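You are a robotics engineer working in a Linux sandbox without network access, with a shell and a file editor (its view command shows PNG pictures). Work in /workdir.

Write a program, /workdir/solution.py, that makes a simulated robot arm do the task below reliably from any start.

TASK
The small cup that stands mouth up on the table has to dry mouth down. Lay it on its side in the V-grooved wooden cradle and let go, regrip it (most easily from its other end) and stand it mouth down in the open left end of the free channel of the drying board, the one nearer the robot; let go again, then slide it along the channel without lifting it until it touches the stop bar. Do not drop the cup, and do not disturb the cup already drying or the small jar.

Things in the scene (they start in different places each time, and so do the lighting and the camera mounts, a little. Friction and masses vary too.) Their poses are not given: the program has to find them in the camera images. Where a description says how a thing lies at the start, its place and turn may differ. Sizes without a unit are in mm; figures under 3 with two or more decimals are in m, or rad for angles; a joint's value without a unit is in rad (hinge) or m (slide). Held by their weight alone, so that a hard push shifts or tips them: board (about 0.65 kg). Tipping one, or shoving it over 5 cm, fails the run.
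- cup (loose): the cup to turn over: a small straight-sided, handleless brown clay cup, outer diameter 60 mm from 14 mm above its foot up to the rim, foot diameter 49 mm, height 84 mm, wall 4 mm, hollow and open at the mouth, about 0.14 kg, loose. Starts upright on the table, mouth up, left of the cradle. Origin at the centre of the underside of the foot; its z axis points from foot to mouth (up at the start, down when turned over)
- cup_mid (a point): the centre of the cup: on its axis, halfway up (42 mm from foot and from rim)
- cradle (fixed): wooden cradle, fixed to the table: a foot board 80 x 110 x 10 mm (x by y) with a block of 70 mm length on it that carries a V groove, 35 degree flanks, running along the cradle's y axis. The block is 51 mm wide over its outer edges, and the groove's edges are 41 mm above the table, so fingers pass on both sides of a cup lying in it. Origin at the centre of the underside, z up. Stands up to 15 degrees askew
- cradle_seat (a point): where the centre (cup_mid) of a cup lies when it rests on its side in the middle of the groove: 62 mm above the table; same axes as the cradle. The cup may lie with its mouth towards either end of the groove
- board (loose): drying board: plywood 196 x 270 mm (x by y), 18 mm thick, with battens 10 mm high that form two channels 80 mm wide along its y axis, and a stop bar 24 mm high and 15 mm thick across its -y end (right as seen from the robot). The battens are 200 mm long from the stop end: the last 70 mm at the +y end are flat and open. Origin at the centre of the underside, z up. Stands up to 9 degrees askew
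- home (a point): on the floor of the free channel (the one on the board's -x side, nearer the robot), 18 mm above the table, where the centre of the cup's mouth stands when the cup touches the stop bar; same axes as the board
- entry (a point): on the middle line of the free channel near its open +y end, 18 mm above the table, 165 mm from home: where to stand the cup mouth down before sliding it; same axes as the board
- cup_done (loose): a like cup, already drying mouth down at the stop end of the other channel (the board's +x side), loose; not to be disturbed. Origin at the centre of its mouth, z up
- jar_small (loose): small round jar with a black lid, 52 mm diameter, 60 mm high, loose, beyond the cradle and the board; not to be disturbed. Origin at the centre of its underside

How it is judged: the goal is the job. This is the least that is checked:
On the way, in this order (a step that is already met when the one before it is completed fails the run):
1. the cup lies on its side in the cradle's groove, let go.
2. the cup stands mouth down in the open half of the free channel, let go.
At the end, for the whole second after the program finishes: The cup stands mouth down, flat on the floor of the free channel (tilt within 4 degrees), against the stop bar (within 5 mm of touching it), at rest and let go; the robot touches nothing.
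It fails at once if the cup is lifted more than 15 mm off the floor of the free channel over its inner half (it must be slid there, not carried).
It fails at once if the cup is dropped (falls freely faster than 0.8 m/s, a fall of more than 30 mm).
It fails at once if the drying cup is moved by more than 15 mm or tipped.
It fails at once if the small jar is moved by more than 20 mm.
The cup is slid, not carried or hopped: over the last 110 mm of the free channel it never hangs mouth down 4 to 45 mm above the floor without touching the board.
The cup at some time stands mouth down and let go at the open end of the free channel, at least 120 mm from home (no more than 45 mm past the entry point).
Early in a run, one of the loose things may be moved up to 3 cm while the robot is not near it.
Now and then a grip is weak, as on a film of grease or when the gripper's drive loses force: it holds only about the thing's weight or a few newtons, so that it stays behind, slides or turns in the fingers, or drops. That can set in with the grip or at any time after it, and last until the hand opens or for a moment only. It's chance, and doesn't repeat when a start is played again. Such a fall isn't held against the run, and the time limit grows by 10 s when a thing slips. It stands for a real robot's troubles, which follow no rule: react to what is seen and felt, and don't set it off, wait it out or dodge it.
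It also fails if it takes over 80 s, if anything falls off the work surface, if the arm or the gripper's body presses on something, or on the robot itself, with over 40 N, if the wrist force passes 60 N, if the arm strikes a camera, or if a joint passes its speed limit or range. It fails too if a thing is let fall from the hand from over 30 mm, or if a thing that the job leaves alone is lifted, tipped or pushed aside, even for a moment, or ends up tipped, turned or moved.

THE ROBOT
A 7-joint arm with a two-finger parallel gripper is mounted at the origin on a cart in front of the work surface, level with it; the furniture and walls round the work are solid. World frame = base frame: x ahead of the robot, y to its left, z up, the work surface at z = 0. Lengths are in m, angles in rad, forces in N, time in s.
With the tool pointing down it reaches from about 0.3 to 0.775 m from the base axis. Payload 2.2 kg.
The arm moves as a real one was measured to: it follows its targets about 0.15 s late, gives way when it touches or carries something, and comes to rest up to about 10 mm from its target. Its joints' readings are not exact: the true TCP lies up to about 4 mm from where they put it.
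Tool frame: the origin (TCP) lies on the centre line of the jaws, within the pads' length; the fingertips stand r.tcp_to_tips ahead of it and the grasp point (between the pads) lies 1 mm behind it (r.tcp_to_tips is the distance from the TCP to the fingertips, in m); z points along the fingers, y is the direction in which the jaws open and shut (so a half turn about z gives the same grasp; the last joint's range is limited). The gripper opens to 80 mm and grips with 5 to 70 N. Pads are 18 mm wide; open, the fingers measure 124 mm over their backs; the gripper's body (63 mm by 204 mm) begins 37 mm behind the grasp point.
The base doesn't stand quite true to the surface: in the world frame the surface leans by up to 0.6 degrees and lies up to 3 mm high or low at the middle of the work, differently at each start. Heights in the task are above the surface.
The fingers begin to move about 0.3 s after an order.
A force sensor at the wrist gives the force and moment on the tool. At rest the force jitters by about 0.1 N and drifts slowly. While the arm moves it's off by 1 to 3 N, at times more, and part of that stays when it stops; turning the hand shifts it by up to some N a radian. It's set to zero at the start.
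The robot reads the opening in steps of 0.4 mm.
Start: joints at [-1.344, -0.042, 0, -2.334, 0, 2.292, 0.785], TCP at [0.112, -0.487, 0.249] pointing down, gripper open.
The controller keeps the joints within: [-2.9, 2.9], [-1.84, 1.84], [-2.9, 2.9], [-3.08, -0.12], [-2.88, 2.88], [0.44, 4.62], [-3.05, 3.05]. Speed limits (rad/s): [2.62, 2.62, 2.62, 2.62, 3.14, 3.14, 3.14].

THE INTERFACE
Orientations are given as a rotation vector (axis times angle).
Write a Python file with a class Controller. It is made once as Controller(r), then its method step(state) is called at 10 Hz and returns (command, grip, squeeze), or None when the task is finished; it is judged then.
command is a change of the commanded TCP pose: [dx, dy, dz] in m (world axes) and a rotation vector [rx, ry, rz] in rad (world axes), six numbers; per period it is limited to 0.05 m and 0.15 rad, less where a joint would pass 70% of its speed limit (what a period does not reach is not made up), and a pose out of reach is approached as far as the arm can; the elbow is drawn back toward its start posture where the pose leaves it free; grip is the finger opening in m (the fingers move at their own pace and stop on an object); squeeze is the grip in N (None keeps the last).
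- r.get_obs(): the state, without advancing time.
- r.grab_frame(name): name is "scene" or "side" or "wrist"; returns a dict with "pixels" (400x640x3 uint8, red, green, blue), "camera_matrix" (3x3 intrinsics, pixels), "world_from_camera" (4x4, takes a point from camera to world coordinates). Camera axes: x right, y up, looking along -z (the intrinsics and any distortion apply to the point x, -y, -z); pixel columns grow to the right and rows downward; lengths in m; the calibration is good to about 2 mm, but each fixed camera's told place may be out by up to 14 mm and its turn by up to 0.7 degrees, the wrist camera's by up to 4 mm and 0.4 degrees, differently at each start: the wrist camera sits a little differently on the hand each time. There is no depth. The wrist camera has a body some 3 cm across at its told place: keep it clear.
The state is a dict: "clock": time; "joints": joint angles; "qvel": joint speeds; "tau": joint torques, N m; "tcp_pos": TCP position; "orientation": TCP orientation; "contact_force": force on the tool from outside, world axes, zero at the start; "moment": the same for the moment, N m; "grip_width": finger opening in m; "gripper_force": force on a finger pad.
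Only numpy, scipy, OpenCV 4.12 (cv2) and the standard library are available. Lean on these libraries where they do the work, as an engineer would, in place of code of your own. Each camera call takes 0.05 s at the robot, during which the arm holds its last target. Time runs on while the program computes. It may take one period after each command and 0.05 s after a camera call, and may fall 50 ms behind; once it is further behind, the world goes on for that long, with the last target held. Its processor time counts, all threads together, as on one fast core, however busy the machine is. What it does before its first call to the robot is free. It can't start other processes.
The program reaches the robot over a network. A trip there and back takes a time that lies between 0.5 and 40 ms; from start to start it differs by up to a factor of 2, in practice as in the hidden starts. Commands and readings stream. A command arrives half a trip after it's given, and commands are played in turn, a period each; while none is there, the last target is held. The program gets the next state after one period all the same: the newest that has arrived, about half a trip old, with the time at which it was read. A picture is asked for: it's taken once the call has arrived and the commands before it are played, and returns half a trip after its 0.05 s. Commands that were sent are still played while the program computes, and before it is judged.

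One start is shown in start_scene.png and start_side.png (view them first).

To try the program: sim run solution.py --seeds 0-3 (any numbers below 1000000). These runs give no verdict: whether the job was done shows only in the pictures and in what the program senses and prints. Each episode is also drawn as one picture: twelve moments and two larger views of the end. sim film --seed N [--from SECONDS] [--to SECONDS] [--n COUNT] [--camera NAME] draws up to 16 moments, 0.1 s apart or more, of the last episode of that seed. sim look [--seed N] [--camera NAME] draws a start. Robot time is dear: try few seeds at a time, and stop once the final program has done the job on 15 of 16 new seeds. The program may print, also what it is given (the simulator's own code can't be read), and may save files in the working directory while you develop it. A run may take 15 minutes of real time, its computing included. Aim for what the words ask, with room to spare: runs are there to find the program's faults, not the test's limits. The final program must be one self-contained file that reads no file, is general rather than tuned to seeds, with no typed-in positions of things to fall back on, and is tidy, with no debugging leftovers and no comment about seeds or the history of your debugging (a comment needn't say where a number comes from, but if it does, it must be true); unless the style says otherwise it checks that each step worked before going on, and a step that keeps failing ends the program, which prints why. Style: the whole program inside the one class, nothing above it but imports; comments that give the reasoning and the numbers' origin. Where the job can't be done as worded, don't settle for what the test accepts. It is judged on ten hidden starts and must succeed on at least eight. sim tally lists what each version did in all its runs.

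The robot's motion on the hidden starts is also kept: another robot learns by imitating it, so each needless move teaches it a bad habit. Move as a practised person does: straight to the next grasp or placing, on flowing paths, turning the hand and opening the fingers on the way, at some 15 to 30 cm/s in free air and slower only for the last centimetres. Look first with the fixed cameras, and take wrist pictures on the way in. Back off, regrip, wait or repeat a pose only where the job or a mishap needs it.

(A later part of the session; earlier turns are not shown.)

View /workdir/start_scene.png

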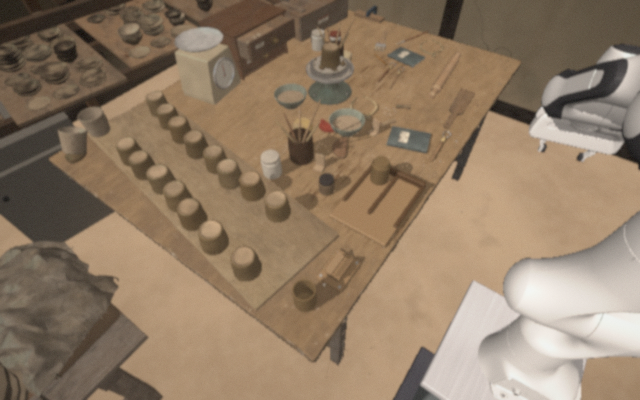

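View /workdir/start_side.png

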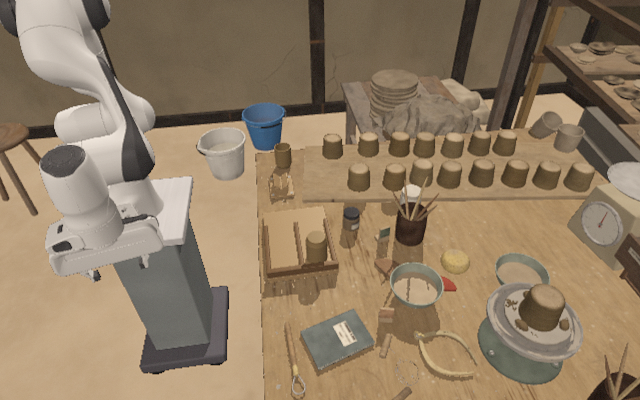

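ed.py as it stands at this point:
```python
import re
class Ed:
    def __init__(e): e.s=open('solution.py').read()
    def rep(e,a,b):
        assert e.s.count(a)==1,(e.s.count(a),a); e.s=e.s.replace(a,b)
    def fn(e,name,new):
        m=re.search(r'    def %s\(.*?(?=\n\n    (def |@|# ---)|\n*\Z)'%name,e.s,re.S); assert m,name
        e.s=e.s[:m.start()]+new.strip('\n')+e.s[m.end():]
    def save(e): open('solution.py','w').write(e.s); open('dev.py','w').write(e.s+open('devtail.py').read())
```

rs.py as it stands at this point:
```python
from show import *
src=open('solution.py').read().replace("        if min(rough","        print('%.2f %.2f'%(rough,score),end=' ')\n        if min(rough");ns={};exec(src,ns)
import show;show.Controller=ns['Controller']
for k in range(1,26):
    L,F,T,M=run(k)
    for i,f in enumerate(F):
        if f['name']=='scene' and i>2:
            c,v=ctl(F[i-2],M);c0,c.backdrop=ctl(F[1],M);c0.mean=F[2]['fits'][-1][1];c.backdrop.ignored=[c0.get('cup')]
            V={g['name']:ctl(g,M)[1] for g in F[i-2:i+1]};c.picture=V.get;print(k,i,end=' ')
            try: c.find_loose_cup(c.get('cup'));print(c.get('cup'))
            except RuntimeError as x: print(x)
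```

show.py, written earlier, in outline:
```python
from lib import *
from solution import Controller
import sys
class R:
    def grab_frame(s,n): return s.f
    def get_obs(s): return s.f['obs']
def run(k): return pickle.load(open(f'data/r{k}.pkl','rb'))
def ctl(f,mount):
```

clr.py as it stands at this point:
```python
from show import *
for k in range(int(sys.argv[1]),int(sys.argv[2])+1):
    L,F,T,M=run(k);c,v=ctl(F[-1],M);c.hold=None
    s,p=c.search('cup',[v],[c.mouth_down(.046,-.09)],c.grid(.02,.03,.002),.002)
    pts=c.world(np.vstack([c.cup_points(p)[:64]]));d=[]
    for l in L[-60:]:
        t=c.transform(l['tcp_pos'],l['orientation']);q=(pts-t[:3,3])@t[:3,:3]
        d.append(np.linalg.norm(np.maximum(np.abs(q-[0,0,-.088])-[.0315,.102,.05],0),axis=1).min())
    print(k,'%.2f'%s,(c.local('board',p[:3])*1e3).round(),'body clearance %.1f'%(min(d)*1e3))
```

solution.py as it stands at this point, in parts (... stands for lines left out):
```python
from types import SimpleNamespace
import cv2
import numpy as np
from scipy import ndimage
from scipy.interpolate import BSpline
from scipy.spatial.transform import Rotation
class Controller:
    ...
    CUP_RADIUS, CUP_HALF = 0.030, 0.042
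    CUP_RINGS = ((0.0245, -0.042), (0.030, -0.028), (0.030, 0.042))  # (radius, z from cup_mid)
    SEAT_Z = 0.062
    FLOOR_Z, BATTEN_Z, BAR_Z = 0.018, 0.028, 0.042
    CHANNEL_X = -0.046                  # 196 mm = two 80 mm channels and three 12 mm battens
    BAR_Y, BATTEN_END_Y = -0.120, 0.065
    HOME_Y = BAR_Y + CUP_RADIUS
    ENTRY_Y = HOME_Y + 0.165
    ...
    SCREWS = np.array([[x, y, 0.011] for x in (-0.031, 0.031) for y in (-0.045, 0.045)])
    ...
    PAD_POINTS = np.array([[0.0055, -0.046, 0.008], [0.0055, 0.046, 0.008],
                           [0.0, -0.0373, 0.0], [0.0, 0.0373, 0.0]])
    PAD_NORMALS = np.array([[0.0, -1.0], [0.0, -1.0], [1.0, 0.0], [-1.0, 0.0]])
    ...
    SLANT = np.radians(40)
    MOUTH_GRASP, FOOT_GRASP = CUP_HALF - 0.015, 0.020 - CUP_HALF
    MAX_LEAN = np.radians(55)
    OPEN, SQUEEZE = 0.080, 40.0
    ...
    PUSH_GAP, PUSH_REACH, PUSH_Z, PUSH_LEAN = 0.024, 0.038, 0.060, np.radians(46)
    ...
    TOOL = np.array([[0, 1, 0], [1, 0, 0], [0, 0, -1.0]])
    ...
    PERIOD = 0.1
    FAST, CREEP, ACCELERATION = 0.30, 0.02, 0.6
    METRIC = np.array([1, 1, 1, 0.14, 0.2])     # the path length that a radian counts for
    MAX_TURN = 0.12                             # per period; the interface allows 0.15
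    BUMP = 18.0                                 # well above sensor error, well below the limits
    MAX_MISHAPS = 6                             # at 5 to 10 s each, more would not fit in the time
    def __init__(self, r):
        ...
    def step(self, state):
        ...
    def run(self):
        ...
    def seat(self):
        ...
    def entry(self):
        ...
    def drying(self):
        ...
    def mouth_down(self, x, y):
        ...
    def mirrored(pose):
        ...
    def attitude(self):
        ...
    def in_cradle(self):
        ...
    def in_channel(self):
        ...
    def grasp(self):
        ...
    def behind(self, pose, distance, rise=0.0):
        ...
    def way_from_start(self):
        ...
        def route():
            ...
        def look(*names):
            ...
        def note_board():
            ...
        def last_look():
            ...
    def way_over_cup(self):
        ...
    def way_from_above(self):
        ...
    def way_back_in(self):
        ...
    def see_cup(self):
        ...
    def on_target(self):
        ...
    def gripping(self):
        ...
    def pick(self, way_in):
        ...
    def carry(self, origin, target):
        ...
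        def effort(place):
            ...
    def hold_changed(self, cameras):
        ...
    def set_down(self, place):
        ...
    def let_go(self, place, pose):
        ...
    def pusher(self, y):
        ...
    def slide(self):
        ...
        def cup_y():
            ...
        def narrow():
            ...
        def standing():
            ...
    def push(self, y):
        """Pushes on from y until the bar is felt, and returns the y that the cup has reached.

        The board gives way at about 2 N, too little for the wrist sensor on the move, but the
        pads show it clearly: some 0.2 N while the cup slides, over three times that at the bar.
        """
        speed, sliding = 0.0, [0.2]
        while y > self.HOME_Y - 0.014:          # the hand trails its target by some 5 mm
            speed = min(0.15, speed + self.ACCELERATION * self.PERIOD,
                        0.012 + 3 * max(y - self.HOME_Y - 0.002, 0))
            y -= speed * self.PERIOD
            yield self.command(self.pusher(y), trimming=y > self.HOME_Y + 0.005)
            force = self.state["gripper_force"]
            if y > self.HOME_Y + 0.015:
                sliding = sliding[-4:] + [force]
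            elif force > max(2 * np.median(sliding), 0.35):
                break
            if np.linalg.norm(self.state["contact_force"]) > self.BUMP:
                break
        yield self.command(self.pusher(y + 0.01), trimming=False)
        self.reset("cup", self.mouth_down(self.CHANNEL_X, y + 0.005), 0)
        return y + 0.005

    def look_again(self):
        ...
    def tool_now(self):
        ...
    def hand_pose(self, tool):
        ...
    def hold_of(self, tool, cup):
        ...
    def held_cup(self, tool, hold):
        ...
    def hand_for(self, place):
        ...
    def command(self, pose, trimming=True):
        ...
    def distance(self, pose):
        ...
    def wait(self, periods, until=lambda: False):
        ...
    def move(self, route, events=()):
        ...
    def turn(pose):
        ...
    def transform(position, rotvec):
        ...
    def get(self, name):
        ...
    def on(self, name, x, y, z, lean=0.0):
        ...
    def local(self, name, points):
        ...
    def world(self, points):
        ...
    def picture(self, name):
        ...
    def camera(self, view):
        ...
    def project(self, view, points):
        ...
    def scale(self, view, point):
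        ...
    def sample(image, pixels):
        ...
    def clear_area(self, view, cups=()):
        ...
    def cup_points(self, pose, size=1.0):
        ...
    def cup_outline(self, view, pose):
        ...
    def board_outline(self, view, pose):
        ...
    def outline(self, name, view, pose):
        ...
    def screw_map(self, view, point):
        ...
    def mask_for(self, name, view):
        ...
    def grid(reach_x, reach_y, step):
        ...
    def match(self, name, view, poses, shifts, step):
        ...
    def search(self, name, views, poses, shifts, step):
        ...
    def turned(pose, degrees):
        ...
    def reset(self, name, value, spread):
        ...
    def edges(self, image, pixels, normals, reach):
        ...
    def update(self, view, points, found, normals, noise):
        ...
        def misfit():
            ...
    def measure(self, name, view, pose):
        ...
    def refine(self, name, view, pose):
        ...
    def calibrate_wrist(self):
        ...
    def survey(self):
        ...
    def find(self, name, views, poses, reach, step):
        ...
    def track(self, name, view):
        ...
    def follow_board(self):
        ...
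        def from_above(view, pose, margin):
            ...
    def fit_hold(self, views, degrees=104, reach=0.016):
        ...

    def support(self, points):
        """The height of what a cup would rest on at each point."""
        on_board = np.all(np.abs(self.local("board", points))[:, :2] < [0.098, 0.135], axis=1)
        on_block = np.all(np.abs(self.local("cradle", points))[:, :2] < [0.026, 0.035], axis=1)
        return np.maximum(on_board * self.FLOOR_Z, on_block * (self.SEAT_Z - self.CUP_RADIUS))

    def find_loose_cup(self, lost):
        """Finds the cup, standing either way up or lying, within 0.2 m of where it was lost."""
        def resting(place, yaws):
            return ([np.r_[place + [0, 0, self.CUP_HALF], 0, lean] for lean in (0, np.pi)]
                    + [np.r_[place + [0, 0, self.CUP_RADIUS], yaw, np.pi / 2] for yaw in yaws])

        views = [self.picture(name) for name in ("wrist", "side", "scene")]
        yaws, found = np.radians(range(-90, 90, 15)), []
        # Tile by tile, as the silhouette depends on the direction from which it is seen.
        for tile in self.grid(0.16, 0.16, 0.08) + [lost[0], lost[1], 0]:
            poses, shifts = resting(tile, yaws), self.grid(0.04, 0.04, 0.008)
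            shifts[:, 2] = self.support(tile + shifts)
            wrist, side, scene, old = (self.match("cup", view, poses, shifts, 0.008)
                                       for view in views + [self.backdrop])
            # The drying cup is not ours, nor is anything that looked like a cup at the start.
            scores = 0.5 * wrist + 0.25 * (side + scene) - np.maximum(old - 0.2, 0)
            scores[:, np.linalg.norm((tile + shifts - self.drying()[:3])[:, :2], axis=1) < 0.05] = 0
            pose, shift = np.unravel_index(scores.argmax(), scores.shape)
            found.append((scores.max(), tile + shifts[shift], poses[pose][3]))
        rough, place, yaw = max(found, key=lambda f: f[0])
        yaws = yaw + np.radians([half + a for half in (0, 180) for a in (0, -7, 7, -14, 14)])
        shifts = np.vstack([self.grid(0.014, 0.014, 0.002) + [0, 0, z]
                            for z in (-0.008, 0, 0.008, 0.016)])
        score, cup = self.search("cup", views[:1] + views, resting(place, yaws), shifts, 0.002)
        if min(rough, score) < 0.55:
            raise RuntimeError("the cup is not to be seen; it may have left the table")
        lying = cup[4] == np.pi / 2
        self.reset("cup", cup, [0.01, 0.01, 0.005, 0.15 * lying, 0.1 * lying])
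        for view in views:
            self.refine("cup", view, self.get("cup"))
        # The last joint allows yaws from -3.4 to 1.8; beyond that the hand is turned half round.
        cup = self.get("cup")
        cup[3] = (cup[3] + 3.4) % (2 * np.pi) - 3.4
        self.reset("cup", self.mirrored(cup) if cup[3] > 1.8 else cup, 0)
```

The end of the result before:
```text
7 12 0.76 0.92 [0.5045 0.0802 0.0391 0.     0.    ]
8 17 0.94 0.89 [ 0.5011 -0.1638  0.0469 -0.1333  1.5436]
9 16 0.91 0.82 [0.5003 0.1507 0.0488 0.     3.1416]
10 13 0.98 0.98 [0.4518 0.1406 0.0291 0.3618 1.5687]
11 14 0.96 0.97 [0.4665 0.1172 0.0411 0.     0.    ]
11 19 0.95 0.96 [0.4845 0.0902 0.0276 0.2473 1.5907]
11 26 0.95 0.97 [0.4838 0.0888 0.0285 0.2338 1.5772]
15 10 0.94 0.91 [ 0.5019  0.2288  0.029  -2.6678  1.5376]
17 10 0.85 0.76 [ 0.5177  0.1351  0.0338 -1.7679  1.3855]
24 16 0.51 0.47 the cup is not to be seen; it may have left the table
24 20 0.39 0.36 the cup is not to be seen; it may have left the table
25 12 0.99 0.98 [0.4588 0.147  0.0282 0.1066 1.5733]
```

```bash
cd /workdir; cat > edit12.py <<'E'
from ed import *
e=Ed()
e.rep("min(rough, score) < 0.55","min(rough, score) < 0.6")
e.rep('''        lying = cup[4] == np.pi / 2
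''','''        lying = cup[4] == np.pi / 2
        if not lying:
            cup[2], cup[4] = place[2] + self.CUP_HALF, np.pi * self.foot_is_up(views[0], cup)
            cup = self.search("cup", views[:1] + views, [cup], shifts, 0.002)[1]
''')
e.rep('''    def find_loose_cup(''','''    def foot_is_up(self, view, cup):
        """Tells a standing cup's ends apart, which its silhouette from above does not.

        Level faces catch the most light: a rim is brighter than the hollow inside it, while a
        foot is brighter than the taper outside it.
        """
        angle = np.linspace(0, 2 * np.pi, 32, endpoint=False)
        circle = np.c_[np.cos(angle), np.sin(angle), np.ones(32)]
        rings = [cup[:3] + circle * [radius, radius, self.CUP_HALF] for radius in (0.022, 0.028)]
        light = self.sample(view.light, self.project(view, self.world(rings)))
        inner, outer = np.percentile(light, 25, axis=1)
        return inner > outer

    def find_loose_cup(''')
e.save()
E
python3 edit12.py; OMP_NUM_THREADS=1 python3 rs.py; python3 -c "
from show import *
import show
src=open('solution.py').read().replace('return inner > outer','return inner - outer');ns={};exec(src,ns);show.Controller=ns['Controller']
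U=[];D=[]
for k in range(1,26):
  L,F,T,M=run(k)
  for f in F[3:10]:
    if f['name']!='wrist':continue
    c,v=ctl(f,M)
    for n,m in f['fits'][-1:]:
      c.mean=m
      if n=='cup' and c.attitude()=='up' and 60<c.project(v,c.get('cup')[:3]+[0,0,.042])[1]: U.append(c.foot_is_up(v,c.get('cup')))
      if n=='board':
        s,p=c.search('cup',[v],[c.drying()],c.grid(.014,.014,.002),.002);u=c.project(v,p[:3]+[0,0,.042])
        if u[0]<590 and 50<u[1]<280: D.append(c.foot_is_up(v,p))
print(np.sort(U).round(2),np.sort(D).round(2))"
```

```text
7 12 0.76 0.92 [0.5045 0.0802 0.0391 0.     0.    ]
8 17 0.94 0.89 [ 0.5011 -0.1638  0.0469 -0.1333  1.5436]
9 16 0.91 0.82 [0.5    0.1508 0.0391 0.     0.    ]
10 13 0.98 0.98 [0.4518 0.1406 0.0291 0.3618 1.5687]
11 14 0.96 0.97 [0.4665 0.1172 0.0411 0.     0.    ]
11 19 0.95 0.96 [0.4845 0.0902 0.0276 0.2473 1.5907]
11 26 0.95 0.97 [0.4838 0.0888 0.0285 0.2338 1.5772]
15 10 0.94 0.91 [ 0.5019  0.2288  0.029  -2.6678  1.5376]
17 10 0.85 0.76 [ 0.5177  0.1351  0.0338 -1.7679  1.3855]
24 16 0.51 0.47 the cup is not to be seen; it may have left the table
24 20 0.39 0.36 the cup is not to be seen; it may have left the table
25 12 0.99 0.98 [0.4588 0.147  0.0282 0.1066 1.5733]
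[-1.72 -1.7  -1.62 -1.61 -1.56 -1.51 -1.5  -1.5  -1.48 -1.48 -1.47 -1.46 -1.46 -1.45 -1.44 -1.42 -1.42 -1.4  -1.39 -1.37 -1.37 -1.36 -1.32 -1.31
 -1.26 -1.26 -1.25 -1.24 -1.24 -1.21 -1.2  -1.19 -1.19 -1.17 -1.15 -1.13 -1.13 -1.1  -1.09 -1.09 -1.07 -1.07 -1.06 -1.   -0.98 -0.97 -0.9  -0.87
 -0.84 -0.82 -0.72 -0.71 -0.57 -0.33 -0.3  -0.2  -0.15] []
```

```bash
cd /workdir; python3 -c "
from show import *
import show
src=open('solution.py').read().replace('return inner > outer','return inner - outer');ns={};exec(src,ns);show.Controller=ns['Controller']
for k,i in ((0,3),(24,21)):
  L,F,T,M=run(k);c,v=ctl(F[i],M);c.mean=F[i]['fits'][0][1]
  s,p=c.search('cup',[v],[c.drying()],c.grid(.014,.014,.002),.002);print(s,c.foot_is_up(v,p))"
md5sum solution.py; sim run dev.py --seeds 100-103 | grep -v drawn; sim run dev.py --seeds 104-107 | grep -v drawn; python3 summ.py 26 33; python3 clr.py 26 33
```

View /workdir/pics/e.png

```text
0.9667277006372595 0.39478922
0.9330590814764582 0.8767233
fefbb7410823aa7aad1a5d15e43c7862  solution.py
seed 100: ran (21.77 s, 0.66 s of it while the program computed)
  peaks (forces smoothed over 0.04 s; joint_speed as a share of its limit): {'wrist_N': 6.47, 'joint_speed': 0.63}
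  printed:
    The cup stands mouth down against the stop bar.
    log 29
seed 101: ran (21.77 s, 0.63 s of it while the program computed)
  peaks (forces smoothed over 0.04 s; joint_speed as a share of its limit): {'wrist_N': 4.54, 'joint_speed': 0.68}
  printed:
    The cup stands mouth down against the stop bar.
    log 28
seed 102: ran (21.62 s, 0.68 s of it while the program computed)
  peaks (forces smoothed over 0.04 s; joint_speed as a share of its limit): {'wrist_N': 4.61, 'joint_speed': 0.65}
  printed:
    The cup stands mouth down against the stop bar.
    log 26
seed 103: ran (21.34 s, 0.68 s of it while the program computed)
  peaks (forces smoothed over 0.04 s; joint_speed as a share of its limit): {'wrist_N': 5.21, 'joint_speed': 0.66}
  printed:
    The cup stands mouth down against the stop bar.
    log 27
4 run
seed 104: ran (24.18 s, 0.73 s of it while the program computed)
  peaks (forces smoothed over 0.04 s; joint_speed as a share of its limit): {'wrist_N': 4.25, 'joint_speed': 0.68}
  printed:
    The grip gave way; putting the cup down.
    The cup stands mouth down against the stop bar.
    log 32
seed 105: ran (21.81 s, 0.62 s of it while the program computed)
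  peaks (forces smoothed over 0.04 s; joint_speed as a share of its limit): {'wrist_N': 5.61, 'joint_speed': 0.67}
  printed:
    The cup stands mouth down against the stop bar.
    log 33
seed 106: ran (22.29 s, 0.66 s of it while the program computed)
  peaks (forces smoothed over 0.04 s; joint_speed as a share of its limit): {'wrist_N': 4.52, 'joint_speed': 0.62}
  printed:
    The cup stands mouth down against the stop bar.
    log 31
seed 107: ran (21.84 s, 0.78 s of it while the program computed)
  peaks (forces smoothed over 0.04 s; joint_speed as a share of its limit): {'wrist_N': 5.22, 'joint_speed': 0.69}
  printed:
    The cup stands mouth down against the stop bar.
    log 30
4 run
26 T 20.1 cup [ 1.8  1.5 -0.1] shove [0.5 1.2] cradle [ 0.456 -0.041  0.032] board [ 0.545 -0.323 -0.049] grasp err [[3.0, -0.0, 1.0], [2.0, -0.0, 3.0]] creep 5 cpu 0.05
     cr.80 bo.99 cr.74 cr.46 cu.95 cu.96 cu.94 cu.00 cu.98 cu.00 cu.98 cu.91 cu.00
     pad [0.2  0.21 0.21 0.2  0.86] tab [-0.0004  0.0026 -0.0004] cam [ 0.0019 -0.002   0.0029]
27 T 19.9 cup [1.2 1.1 0.1] shove [0.3 1.1] cradle [ 0.459 -0.024  0.081] board [ 0.523 -0.269  0.066] grasp err [[1.0, -0.0, -0.0], [3.0, -0.0, 2.0]] creep 5 cpu 0.05
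     cr.64 bo.94 cr.79 cr.78 cu.96 cu.00 cu.99 cu.00 cu.97 cu.00 cu.93 cu.85 cu.00
     pad [0.12 0.12 0.12 0.11 0.7 ] tab [-0.0009 -0.0008 -0.0008] cam [0.     0.0018 0.0013]
28 T 20.3 cup [ 2.8 -0.8 -0.5] shove [0.1 0.2] cradle [ 0.443 -0.003 -0.07 ] board [ 0.546 -0.319  0.048] grasp err [[3.0, 0.0, 1.0], [4.0, -0.0, 2.0]] creep 5 cpu 0.05
     cr.72 bo.95 cr.86 cr.61 cu.95 cu.00 cu.99 cu.99 cu.97 cu.99 cu.91 cu.85 cu.93
     pad [0.18 0.19 0.18 0.18 0.88] tab [-0.0012  0.0027 -0.0073] cam [ 0.0019  0.0021 -0.0004]
29 T 20.3 cup [1.5 0.3 0. ] shove [0.3 0.6] cradle [0.477 0.024 0.213] board [ 0.535 -0.273 -0.069] grasp err [[3.0, -1.0, 2.0], [1.0, -0.0, 3.0]] creep 5 cpu 0.05
     cr.22 bo.79 cr.73 cr.82 cu.96 cu.92 cu.97 cu.95 cu.88 cu.92 cu.77 cu.80 cu.97 cu.79 cu.93
     pad [0.43 0.42 0.42 0.42 1.24] tab [ 0.0012  0.006  -0.0058] cam [0.0015 0.003  0.0001]
30 T 20.3 cup [ 1.8  0.6 -0.1] shove [0.1 0.2] cradle [ 0.459 -0.111  0.256] board [ 0.507 -0.333 -0.086] grasp err [[1.0, 0.0, -0.0], [1.0, -1.0, 3.0]] creep 5 cpu 0.06
     cr.83 bo.88 cr.62 cr.14 cu.95 cu.00 cu.00 cu.00 cu.99 cu.00 cu.00 cu.84 cu.00
     pad [0.22 0.22 0.21 0.21 0.92] tab [ 0.0017  0.0029 -0.0046] cam [0.0001 0.0004 0.0023]
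31 T 20.8 cup [ 1.9 -0.3 -0.5] shove [0.2 0.6] cradle [ 0.478 -0.025 -0.159] board [ 0.516 -0.293 -0.128] grasp err [[2.0, -0.0, 1.0], [3.0, 1.0, 2.0]] creep 5 cpu 0.05
     cr.91 bo.78 cr.90 cr.49 cu.95 cu.00 cu.96 cu.86 cu.95 cu.99 cu.95 cu.83 cu.94
     pad [0.14 0.14 0.14 0.14 0.53] tab [ 0.0013  0.002  -0.0003] cam [ 0.0008  0.001  -0.0004]
32 T 22.7 cup [ 1.6 -0.5 -0.3] shove [0.1 0.2] cradle [ 0.444 -0.05  -0.047] board [ 0.526 -0.322  0.012] grasp err [[3.0, 1.0, 0.0], [3.0, 1.0, -2.0], [2.0, 0.0, 2.0]] creep 5 cpu 0.07
     cr.88 bo.90 cr.78 cr.46 cu.95 cu.00 cu.98 cu.99 cu.98 cu.92 cu.99 cu.96 cu.82 cu.98
     pad [0.17 0.18 0.18 0.17 0.8 ] tab [ 0.0009  0.0002 -0.0016] cam [ 0.0022  0.0027 -0.0005]
33 T 20.3 cup [ 3.3  2.7 -0.6] shove [0.  1.3] cradle [ 0.45  -0.014  0.018] board [ 0.529 -0.275  0.067] grasp err [[3.0, 0.0, 1.0], [3.0, -0.0, 2.0]] creep 5 cpu 0.05
     cr.66 bo.90 cr.71 cr.43 cu.95 cu.00 cu.93 cu.96 cu.98 cu.99 cu.99 cu.87 cu.94
     pad [0.24 0.25 0.24 0.23 0.94] tab [ 0.0055 -0.0008 -0.0049] cam [-0.0014  0.0003  0.0002]
26 0.97 [ 50. -84.  60.] body clearance 17.5
27 0.88 [ 49. -82.  60.] body clearance 15.4
28 0.91 [ 48. -88.  60.] body clearance 20.5
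29 0.87 [ 47. -82.  60.] body clearance 15.6
30 0.97 [ 46. -88.  60.] body clearance 20.2
31 0.96 [ 47. -86.  60.] body clearance 17.2
32 0.96 [ 48. -82.  60.] body clearance 15.0
33 0.88 [ 46. -84.  60.] body clearance 17.8
```

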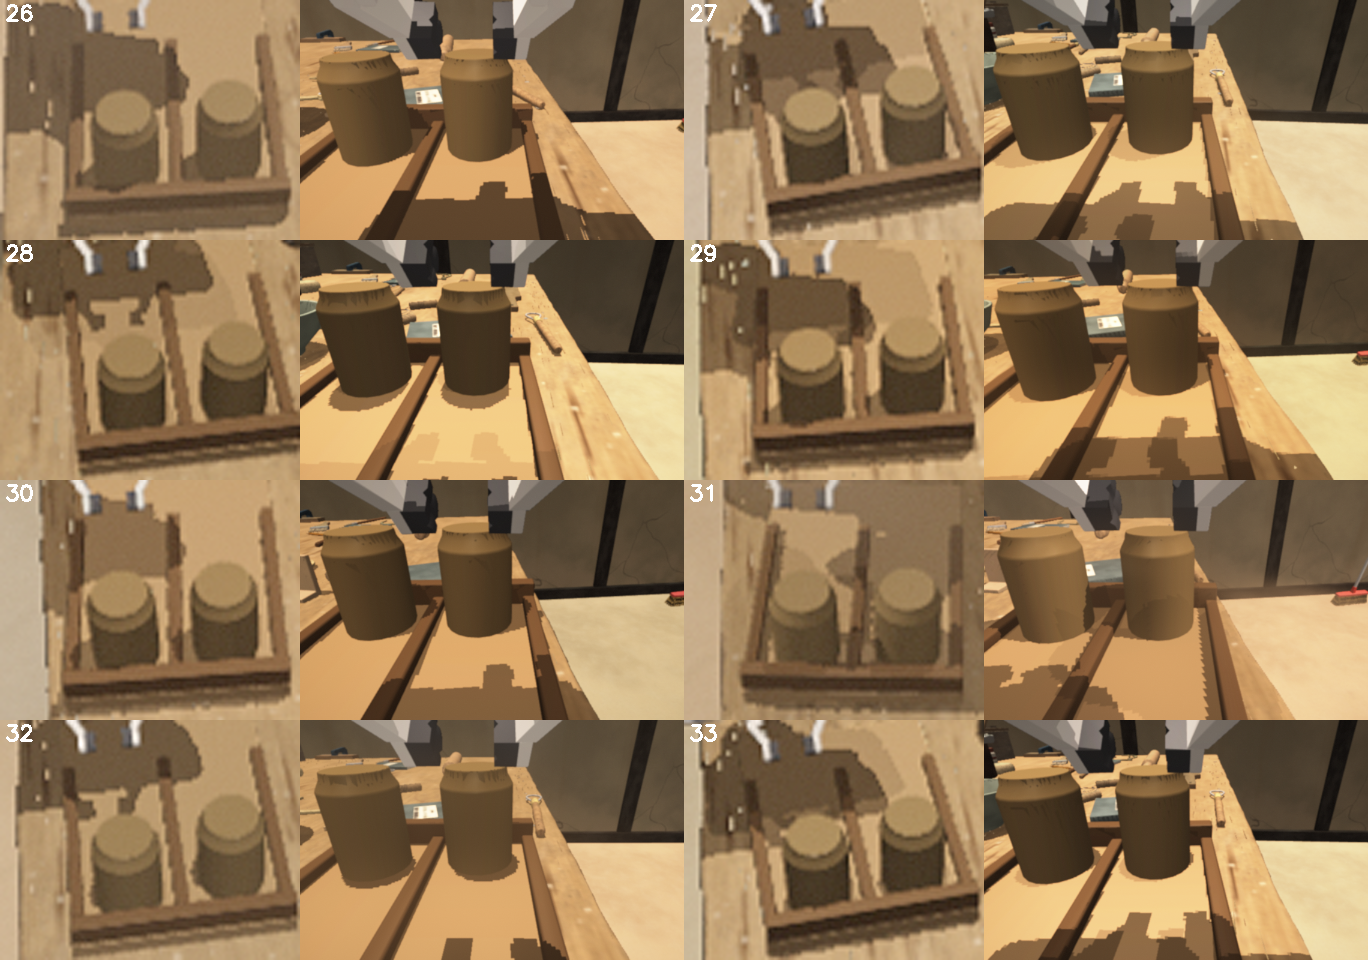

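```bash
cd /workdir; sed -i 's/pads show it clearly: some 0.2 N while the cup slides, over three times that at the bar./pads show it clearly: 0.1 to 0.4 N while the cup slides, several times that at the bar./' solution.py; awk 'length>100{print FNR": "length}' solution.py; sed -n '/def move/,/def camera/p;/def survey/,$p' solution.py
```

```bash
cd /workdir; sim run solution.py --seeds 108-111; sim run solution.py --seeds 112-115; python3 -c "
import cv2,glob,numpy as np
ims=[]
for s in range(108,116):
  im=cv2.imread(glob.glob(f'pics/film_*_{s}.png')[0])[675:]
  im=np.hstack([cv2.resize(im[::-1,599::-1],(440,330)),cv2.resize(im[170:380,780:1060],(440,330),interpolation=cv2.INTER_CUBIC)]);im=cv2.convertScaleAbs(im,alpha=1.4);cv2.putText(im,str(s),(5,25),0,.8,(255,255,255),2);ims.append(im)
cv2.imwrite('pics/e.png',np.vstack([np.hstack(ims[i:i+2]) for i in range(0,8,2)]))"
```

View /workdir/pics/e.png

```text
    def move(self, route, events=()):
        """Follows the spline through the hand's pose and the control poses of route().

        The route is asked anew each period, so new estimates bend the path. Each event is
        (path length left, function); it is called once when due and may stop the move by
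        returning False, as does a bump or a failing grip. True if the end was reached.
        """
        poses, events = np.array([self.trail[-1], *route()]), list(events)
        degree = min(3, len(poses) - 1)
        knots = np.r_[[0] * degree, np.linspace(0, 1, len(poses) - degree + 1), [1] * degree]
        bump = self.BUMP + np.linalg.norm(self.state["contact_force"]) / 2
        weak = self.state["gripper_force"] - self.SQUEEZE / 2
        progress = speed = 0.0
        while progress < 1:
            poses[1:] += 0.4 * (np.array(route()) - poses[1:])
            spline, ahead = BSpline(knots, poses, degree), np.linspace(progress, 1, 60)
            legs = np.diff(spline(ahead), axis=0)
            length = np.r_[0, np.cumsum(np.linalg.norm(legs * self.METRIC, axis=1))]
            # Joints 5 and 7 turn up to 1 / sin(joint 6) times as fast as the hand leans, and
            # must stay under the 0.22 a period at which commands are cut short.
            lean = np.clip(0.175 * abs(np.sin(self.state["joints"][5])), 0.045, self.MAX_TURN)
            periods = np.r_[0, np.cumsum(np.hypot(legs[:, 3] / self.MAX_TURN, legs[:, 4] / lean))]
            speed = min(self.FAST, speed + self.ACCELERATION * self.PERIOD,
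                        self.CREEP + 3 * length[-1])
            if length[-1] < 0.10 and abs(self.sideways) > 0.007:
                speed = min(speed, 0.10)    # the open fingers have only 10 mm to spare each side
            progress = min(np.interp(speed * self.PERIOD, length, ahead),
                           np.interp(1, periods, ahead))
            yield self.command(spline(progress))
            if np.linalg.norm(self.state["contact_force"]) > bump:
                return False
            pad = self.state["gripper_force"]
            if self.hold is not None and not (self.gripping() and pad > weak):
                return False
            if self.state["grip_width"] > 0.078 and pad > 2:
                return False                # an open finger has landed on something
            if events and length[-1] - speed * self.PERIOD < events[0][0]:
                if not events.pop(0)[1]():
                    return False
        return True

    # ------------------------------------------------------------------ geometry

    @staticmethod
    def turn(pose):
        """The rotation matrix of a pose."""
        cy, sy, cl, sl = np.cos(pose[3]), np.sin(pose[3]), np.cos(pose[4]), np.sin(pose[4])
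        return np.array([[cy, -sy * cl, -sy * sl], [sy, cy * cl, cy * sl], [0, -sl, cl]])

    @staticmethod
    def transform(position, rotvec):
        matrix = np.eye(4)
        matrix[:3, :3] = cv2.Rodrigues(np.array(rotvec, float))[0]
        matrix[:3, 3] = position
        return matrix

    def get(self, name):
        """The filter's estimate. The things' heights count from the table's surface."""
        return self.mean[self.index[name]]

    def on(self, name, x, y, z, lean=0.0):
        """The pose at a point of the board or the cradle, turned as that thing is."""
        base = self.get(name)
        return np.r_[base[:3] + self.turn(base) @ [x, y, z], base[3], lean]

    def local(self, name, points):
        base = self.get(name)
        return (points - base[:3]) @ self.turn(base)

    def world(self, points):
        """Adds the table's height and slope to points or poses given above its surface."""
        height, slope_x, slope_y = self.get("table")
        lifted = np.array(points, float)
        lifted[..., 2] += height + slope_x * (lifted[..., 0] - 0.5) + slope_y * lifted[..., 1]
        return lifted

    # ------------------------------------------------------------------ pictures

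    def picture(self, name):
        """A picture as log-colour maps in which the things stand out and shadows hardly show.

        "olive" is the green left over once the run from brown to grey is taken out: about
        0.04 higher on the clay and 0.04 lower on the battens than on the wood round them. Both
        are darker too, which counts more in the side camera with its flat colours.
        """
        frame = self.r.grab_frame(name)
        state = self.r.get_obs()
        told = np.array(frame["world_from_camera"])
        travel, tool = np.zeros((4, 4)), self.transform(state["tcp_pos"], state["orientation"])
        if name == "wrist":
            if self.mount is None:
                self.mount = np.linalg.inv(tool) @ told
            travel, tool = tool @ self.mount - told, told @ np.linalg.inv(self.mount)
        smooth = cv2.GaussianBlur(frame["pixels"].astype(np.float32), (0, 0), 1.0)
        red, green, blue = cv2.split(cv2.log(smooth + 1))
        olive = green - red - 0.45 * (blue - red)
        # Brightly lit wood turns olive too, by about 0.045 at a green of 187.
        glare = 0.0008 * np.maximum(smooth[..., 1] - 130, 0)
        cup_dark, board_dark = {"wrist": (0.02, 0), "scene": (0.02, 0.012),
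                                "side": (0.05, 0.05)}[name]
        return SimpleNamespace(name=name, told=told, travel=travel, tool=tool, ignored=[],
                               matrix=np.array(frame["camera_matrix"]), gap=state["grip_width"],
                               light=green, grey=blue - red,
                               cup=olive - glare - cup_dark * green,
                               board=-olive - board_dark * green)

    def camera(self, view):
    def survey(self):
        """Finds the three things in the fixed cameras, anywhere within the arm's reach."""
        views = [self.picture("scene"), self.picture("side")]
        middle = np.array([0.54, 0, 0, 0, 0])
        self.find("board", views, self.turned(middle, range(-9, 10, 3)), (0.2, 0.45), 0.008)
        self.find("cradle", views, self.turned(middle, range(-15, 16, 5)), (0.2, 0.45), 0.004)
        # Only the strip left of the cradle: the shelf board behind it is full of other cups.
        left = self.get("cradle") + [0, 0.2, self.CUP_HALF, 0, 0]
        self.find("cup", views, [left], (0.12, 0.14), 0.005)
        self.backdrop = views[0]
        self.backdrop.ignored = [self.get("cup")]

    def find(self, name, views, poses, reach, step):
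        """Finds a thing where both fixed cameras show it; each may be out by some 20 mm."""
        shifts = self.grid(*reach, step)
        scores = [self.match(name, view, poses, shifts, step) for view in views]
        columns, window = len(np.unique(shifts[:, 0])), round(0.02 / step)
        agreed = np.mean([ndimage.maximum_filter(s.max(axis=0).reshape(-1, columns), 2 * window + 1)
                          for s in scores], axis=0)
        if agreed.max() < 0.3:
            raise RuntimeError(f"the {name} is not to be seen")
        near = np.abs(shifts - shifts[agreed.argmax()]).max(axis=1) < (window + 0.5) * step
        for view, score in zip(views, scores):
            pose, shift = np.unravel_index(np.where(near, score, -1).argmax(), score.shape)
            seen = poses[pose] + np.r_[shifts[shift], 0, 0]
            if view is views[0]:
                self.reset(name, seen, [0.03, 0.03, 0, 0 if name == "cup" else 0.1, 0])
            self.refine(name, view, seen)

    def track(self, name, view):
        """Looks for a thing within 56 mm of where it should be. True if it is there."""
        turns = [0] if name == "cup" else [0, -2, 2, -4, 4]
        score, seen = self.search(name, [view], self.turned(self.get(name), turns),
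                                  self.grid(0.056, 0.056, 0.004), 0.004)
        if score < 0.5:
            return False
        # Loose things may have been moved, so what was known of their place is dropped.
        if name == "cup":
            self.reset(name, seen, [0.01, 0.01, 0.001, 0, 0])
        elif name == "board":
            self.reset(name, seen, [0.01, 0.01, 0, 0.05, 0])
        self.refine(name, view, seen)
        return True

    def follow_board(self):
        """Moves the board's estimate if the side camera shows that it has shifted."""
        def from_above(view, pose, margin):
            """The battens and the bar as if seen from overhead, 2 mm a pixel, shading removed."""
            xs, ys = np.arange(-52 - margin, 53 + margin), np.arange(-70 - margin, 38 + margin)
            plane = np.stack(np.meshgrid(0.002 * xs, 0.002 * ys, [self.BATTEN_Z]), axis=-1)[:, :, 0]
            points = self.world(plane @ self.turn(pose).T + pose[:3])
            patch = self.sample(view.light, self.project(view, points))
            return np.clip(patch - cv2.GaussianBlur(patch, (0, 0), 4), -0.15, 0.15)

        view, pose, margin = self.picture("side"), self.get("board"), 22
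        before, poses = from_above(self.board_view, pose, 0), self.turned(pose, range(-6, 7))
        scores = np.array([cv2.matchTemplate(from_above(view, p, margin), before,
                                             cv2.TM_CCOEFF_NORMED) for p in poses])
        if scores.max() > scores[6, margin, margin] + 0.08:
            best, row, column = np.unravel_index(scores.argmax(), scores.shape)
            shift = self.turn(poses[best]) @ [column - margin, row - margin, 0] * 0.002
            self.mean[self.index["board"]] = poses[best] + np.r_[shift, 0, 0]
            self.board_view = view

    def fit_hold(self, views, degrees=104, reach=0.016):
        """The score and the hold that fit best, if the cup may have pivoted and slid so far."""
        tool, (x, z, lean) = views[0].tool, self.hold
        poses = [self.held_cup(tool, [x * np.cos(a) - z * np.sin(a), z * np.cos(a) + x * np.sin(a),
                                      lean + a])
                 for a in np.radians(sorted(range(-degrees, degrees + 1, 8), key=abs))]
        shifts = self.grid(reach, reach, 0.004)[:, [0, 2, 1]] @ tool[:3, :3].T
        score, cup = self.search("cup", views, poses, shifts, 0.004)
        return score, self.hold_of(tool, cup)

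    def support(self, points):
        """The height of what a cup would rest on at each point."""
        on_board = np.all(np.abs(self.local("board", points))[:, :2] < [0.098, 0.135], axis=1)
        on_block = np.all(np.abs(self.local("cradle", points))[:, :2] < [0.026, 0.035], axis=1)
        return np.maximum(on_board * self.FLOOR_Z, on_block * (self.SEAT_Z - self.CUP_RADIUS))

    def foot_is_up(self, view, cup):
        """Tells a standing cup's ends apart, which its silhouette from above does not.

        Level faces catch the most light: a rim is brighter than the hollow inside it, while a
        foot is brighter than the taper outside it.
        """
        angle = np.linspace(0, 2 * np.pi, 32, endpoint=False)
        circle = np.c_[np.cos(angle), np.sin(angle), np.ones(32)]
        rings = [cup[:3] + circle * [radius, radius, self.CUP_HALF] for radius in (0.022, 0.028)]
        light = self.sample(view.light, self.project(view, self.world(rings)))
        inner, outer = np.percentile(light, 25, axis=1)
        return inner > outer

    def find_loose_cup(self, lost):
        """Finds the cup, standing either way up or lying, within 0.2 m of where it was lost."""
        def resting(place, yaws):
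            return ([np.r_[place + [0, 0, self.CUP_HALF], 0, lean] for lean in (0, np.pi)]
                    + [np.r_[place + [0, 0, self.CUP_RADIUS], yaw, np.pi / 2] for yaw in yaws])

        views = [self.picture(name) for name in ("wrist", "side", "scene")]
        yaws, found = np.radians(range(-90, 90, 15)), []
        # Tile by tile, as the silhouette depends on the direction from which it is seen.
        for tile in self.grid(0.16, 0.16, 0.08) + [lost[0], lost[1], 0]:
            poses, shifts = resting(tile, yaws), self.grid(0.04, 0.04, 0.008)
            shifts[:, 2] = self.support(tile + shifts)
            wrist, side, scene, old = (self.match("cup", view, poses, shifts, 0.008)
                                       for view in views + [self.backdrop])
            # The drying cup is not ours, nor is anything that looked like a cup at the start.
            scores = 0.5 * wrist + 0.25 * (side + scene) - np.maximum(old - 0.2, 0)
            scores[:, np.linalg.norm((tile + shifts - self.drying()[:3])[:, :2], axis=1) < 0.05] = 0
            pose, shift = np.unravel_index(scores.argmax(), scores.shape)
            found.append((scores.max(), tile + shifts[shift], poses[pose][3]))
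        rough, place, yaw = max(found, key=lambda f: f[0])
        yaws = yaw + np.radians([half + a for half in (0, 180) for a in (0, -7, 7, -14, 14)])
        shifts = np.vstack([self.grid(0.014, 0.014, 0.002) + [0, 0, z]
                            for z in (-0.008, 0, 0.008, 0.016)])
        score, cup = self.search("cup", views[:1] + views, resting(place, yaws), shifts, 0.002)
        if min(rough, score) < 0.6:
            raise RuntimeError("the cup is not to be seen; it may have left the table")
        lying = cup[4] == np.pi / 2
        if not lying:
            cup[2], cup[4] = place[2] + self.CUP_HALF, np.pi * self.foot_is_up(views[0], cup)
            cup = self.search("cup", views[:1] + views, [cup], shifts, 0.002)[1]
        self.reset("cup", cup, [0.01, 0.01, 0.005, 0.15 * lying, 0.1 * lying])
        for view in views:
            self.refine("cup", view, self.get("cup"))
        # The last joint allows yaws from -3.4 to 1.8; beyond that the hand is turned half round.
        cup = self.get("cup")
        cup[3] = (cup[3] + 3.4) % (2 * np.pi) - 3.4
        self.reset("cup", self.mirrored(cup) if cup[3] > 1.8 else cup, 0)
```

```text
seed 108: ran (21.63 s, 0.82 s of it while the program computed)
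  peaks (forces smoothed over 0.04 s; joint_speed as a share of its limit): {'wrist_N': 5.36, 'joint_speed': 0.69}
  printed:
    The cup stands mouth down against the stop bar.
seed 109: ran (21.53 s, 0.72 s of it while the program computed)
  peaks (forces smoothed over 0.04 s; joint_speed as a share of its limit): {'wrist_N': 6.04, 'joint_speed': 0.68}
  printed:
    The cup stands mouth down against the stop bar.
seed 110: ran (21.19 s, 0.72 s of it while the program computed)
  peaks (forces smoothed over 0.04 s; joint_speed as a share of its limit): {'wrist_N': 6.08, 'joint_speed': 0.67}
  printed:
    The cup stands mouth down against the stop bar.
seed 111: ran (21.74 s, 0.75 s of it while the program computed)
  peaks (forces smoothed over 0.04 s; joint_speed as a share of its limit): {'wrist_N': 4.47, 'joint_speed': 0.68}
  printed:
    The cup stands mouth down against the stop bar.
seed 108 drawn, picture: /workdir/pics/film_53_108.png
seed 109 drawn, picture: /workdir/pics/film_53_109.png
seed 110 drawn, picture: /workdir/pics/film_53_110.png
seed 111 drawn, picture: /workdir/pics/film_53_111.png
4 run
seed 112: ran (21.99 s, 0.73 s of it while the program computed)
  peaks (forces smoothed over 0.04 s; joint_speed as a share of its limit): {'wrist_N': 5.51, 'joint_speed': 0.65}
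  printed:
    The cup stands mouth down against the stop bar.
seed 113: ran (22.31 s, 0.76 s of it while the program computed)
  peaks (forces smoothed over 0.04 s; joint_speed as a share of its limit): {'wrist_N': 5.05, 'joint_speed': 0.67}
  printed:
    The cup stands mouth down against the stop bar.
seed 114: ran (21.77 s, 0.62 s of it while the program computed)
  peaks (forces smoothed over 0.04 s; joint_speed as a share of its limit): {'wrist_N': 5.96, 'joint_speed': 0.65}
  printed:
    The cup stands mouth down against the stop bar.
seed 115: ran (21.67 s, 0.69 s of it while the program computed)
  peaks (forces smoothed over 0.04 s; joint_speed as a share of its limit): {'wrist_N': 5.08, 'joint_speed': 0.66}
  printed:
    The cup stands mouth down against the stop bar.
seed 112 drawn, picture: /workdir/pics/film_57_112.png
seed 113 drawn, picture: /workdir/pics/film_57_113.png
seed 114 drawn, picture: /workdir/pics/film_57_114.png
seed 115 drawn, picture: /workdir/pics/film_57_115.png
4 run
```

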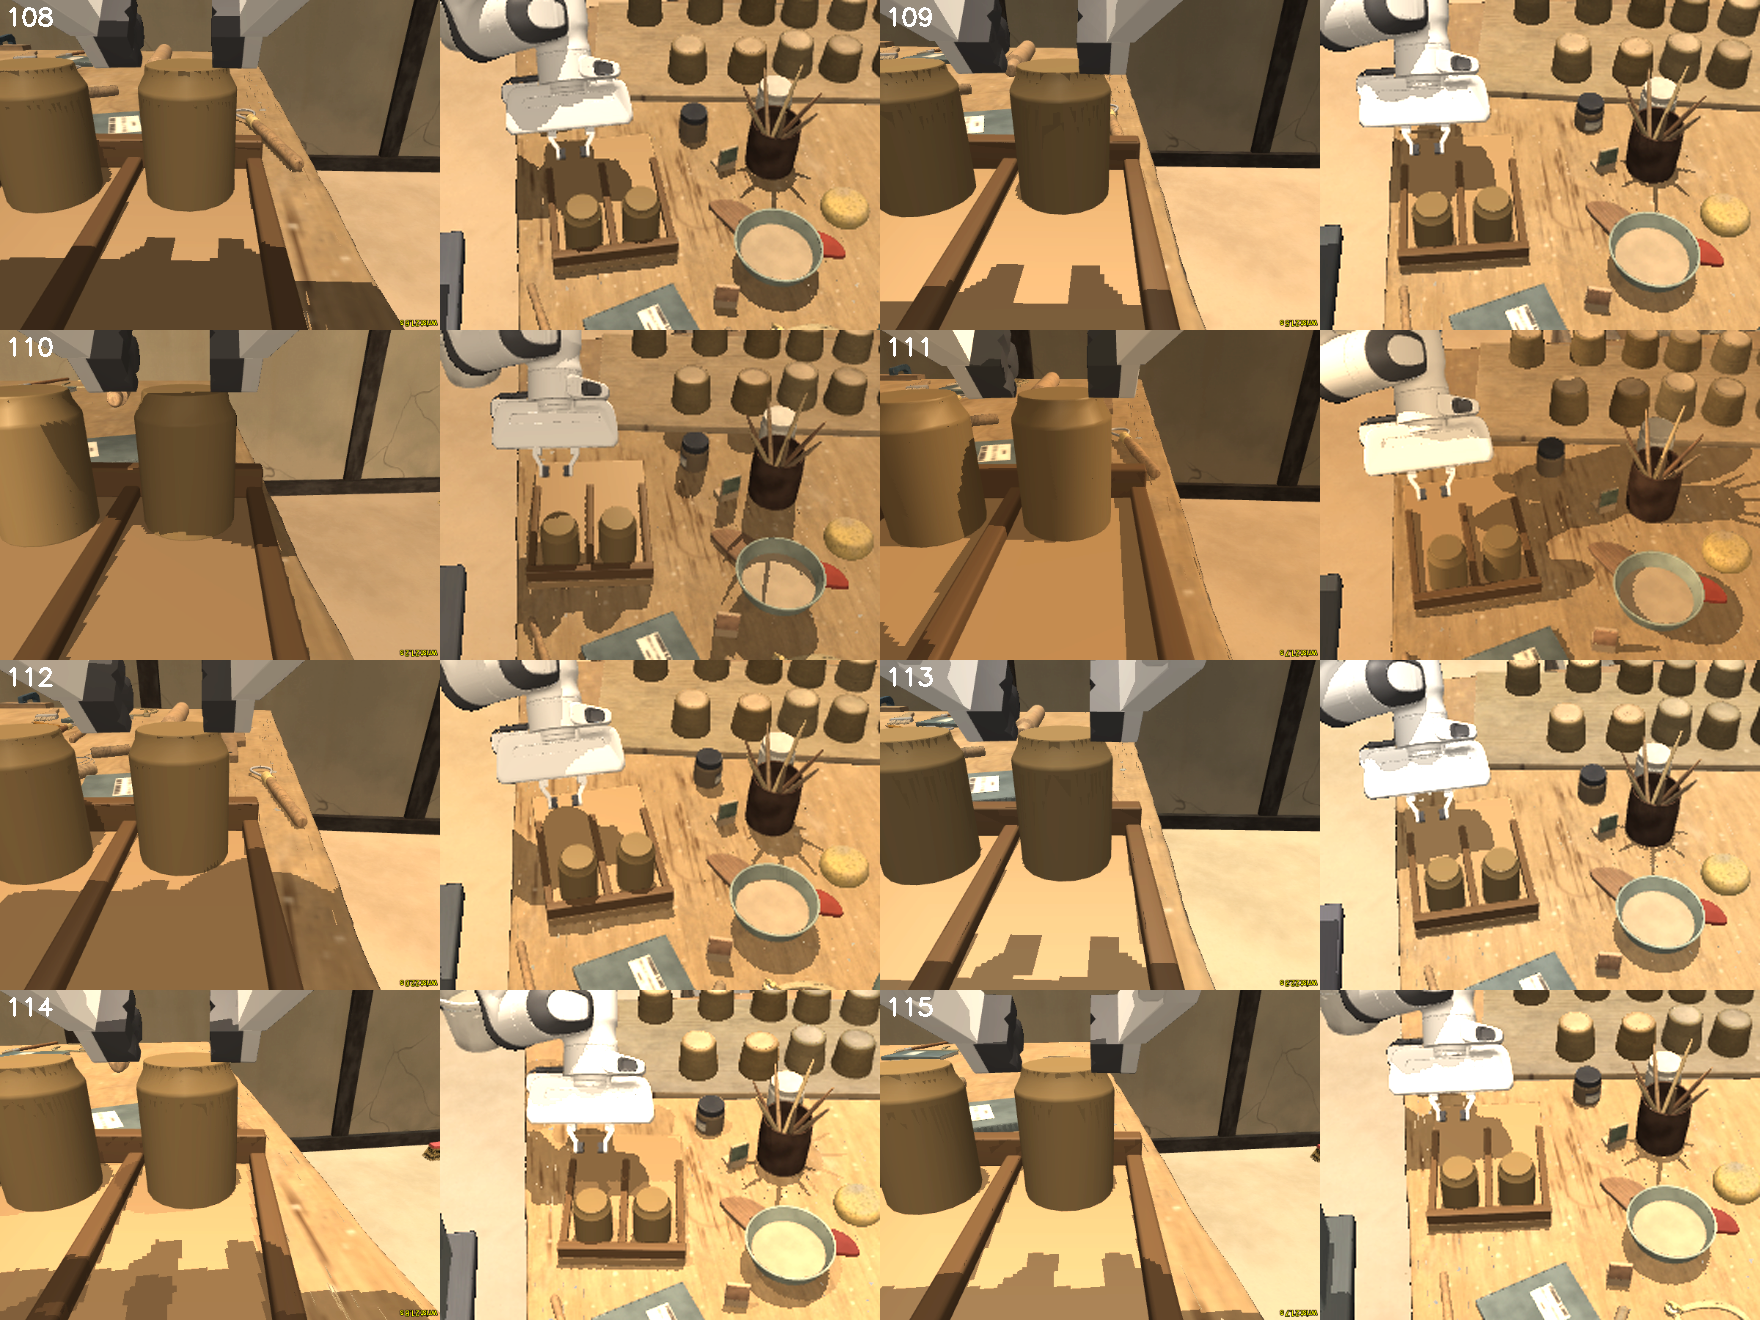

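```bash
cd /workdir; sed -i "s/in the fixed cameras, anywhere within the arm's reach\./in the fixed cameras, in the reachable area ahead of the arm./" solution.py; python3 -c "
import ast;t=ast.parse(open('solution.py').read());print([type(n).__name__ for n in t.body])"; grep -n -i -E "seed|open\(|pickle|debug" solution.py; wc -l solution.py; sim tally | tail -30
```

```text
['ImportFrom', 'Import', 'Import', 'ImportFrom', 'ImportFrom', 'ImportFrom', 'ClassDef']
951 solution.py
versions 1-9: 25 runs
version 10, devf.py: 1 runs, on seeds 9; peak wrist force 12 N, highest fall 26 mm, largest shift of a thing to be left alone 0 mm
version 11, devf.py: 1 runs, on seeds 11; peak wrist force 12 N, highest fall 17 mm, largest shift of a thing to be left alone 0 mm
version 12, dev.py: 6 runs, on seeds 20-25; peak wrist force 14 N, highest fall 0 mm, largest shift of a thing to be left alone 15 mm
version 13, dev.py: 2 runs, on seeds 22,25; peak wrist force 6 N, highest fall 0 mm, largest shift of a thing to be left alone 0 mm
version 14, devf.py: 1 runs, on seeds 30; peak wrist force 2 N, highest fall 0 mm, largest shift of a thing to be left alone 0 mm
version 15, devf.py: 1 runs, on seeds 31; peak wrist force 5 N, highest fall 0 mm, largest shift of a thing to be left alone 0 mm
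version 16, devf.py: 1 runs, on seeds 32; peak wrist force 3 N, highest fall 0 mm, largest shift of a thing to be left alone 0 mm
version 17, devf.py: 1 runs, on seeds 30; peak wrist force 5 N, highest fall 2 mm, largest shift of a thing to be left alone 0 mm
version 18, devf.py: 1 runs, on seeds 31; peak wrist force 7 N, highest fall 525 mm, largest shift of a thing to be left alone 95 mm
version 19, devf.py: 1 runs, on seeds 32; peak wrist force 15 N, highest fall 16 mm, largest shift of a thing to be left alone 0 mm
version 20, dev.py: 8 runs, on seeds 100-107; peak wrist force 6 N, highest fall 0 mm, largest shift of a thing to be left alone 0 mm
version 21, solution.py: 8 runs, on seeds 108-115; peak wrist force 6 N, highest fall 0 mm, largest shift of a thing to be left alone 1 mm
The program as it stands hasn't run.
```

```bash
cd /workdir; sim run solution.py --seeds 116; cp pics/film_*_116.png pics/last.png; sim tally | tail -3
```

View /workdir/pics/last.png

```text
seed 116: ran (21.79 s, 0.59 s of it while the program computed)
  peaks (forces smoothed over 0.04 s; joint_speed as a share of its limit): {'wrist_N': 6.67, 'joint_speed': 0.65}
  printed:
    The cup stands mouth down against the stop bar.
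seed 116 drawn, picture: /workdir/pics/film_58_116.png
1 run
version 20, dev.py: 8 runs, on seeds 100-107; peak wrist force 6 N, highest fall 0 mm, largest shift of a thing to be left alone 0 mm
version 21, solution.py: 8 runs, on seeds 108-115; peak wrist force 6 N, highest fall 0 mm, largest shift of a thing to be left alone 1 mm
version 22, solution.py as it stands: 1 runs, on seeds 116; peak wrist force 7 N, highest fall 0 mm, largest shift of a thing to be left alone 0 mm
```

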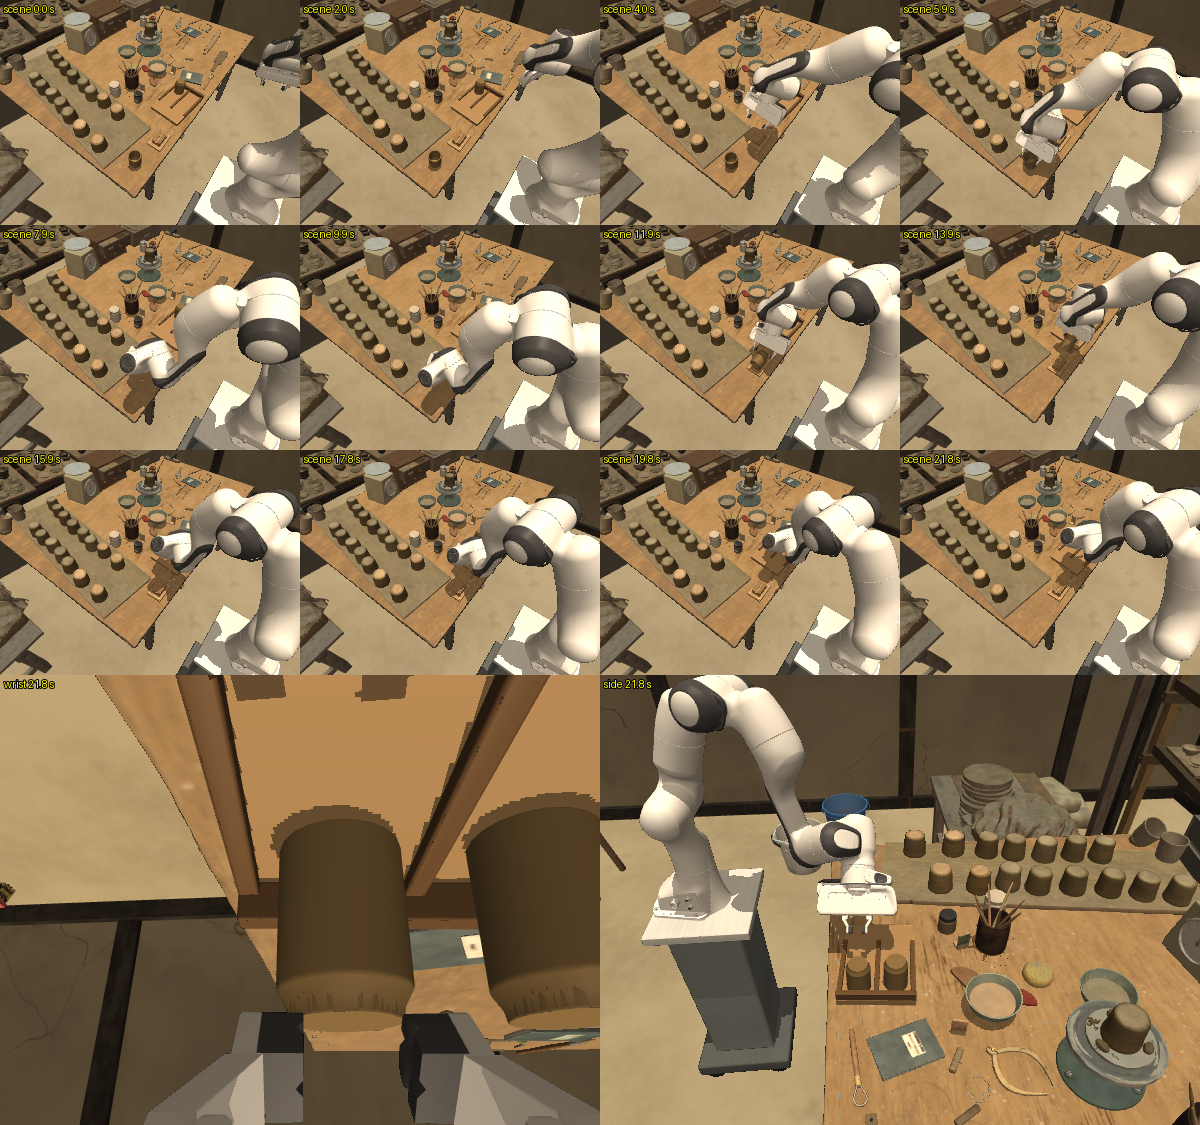

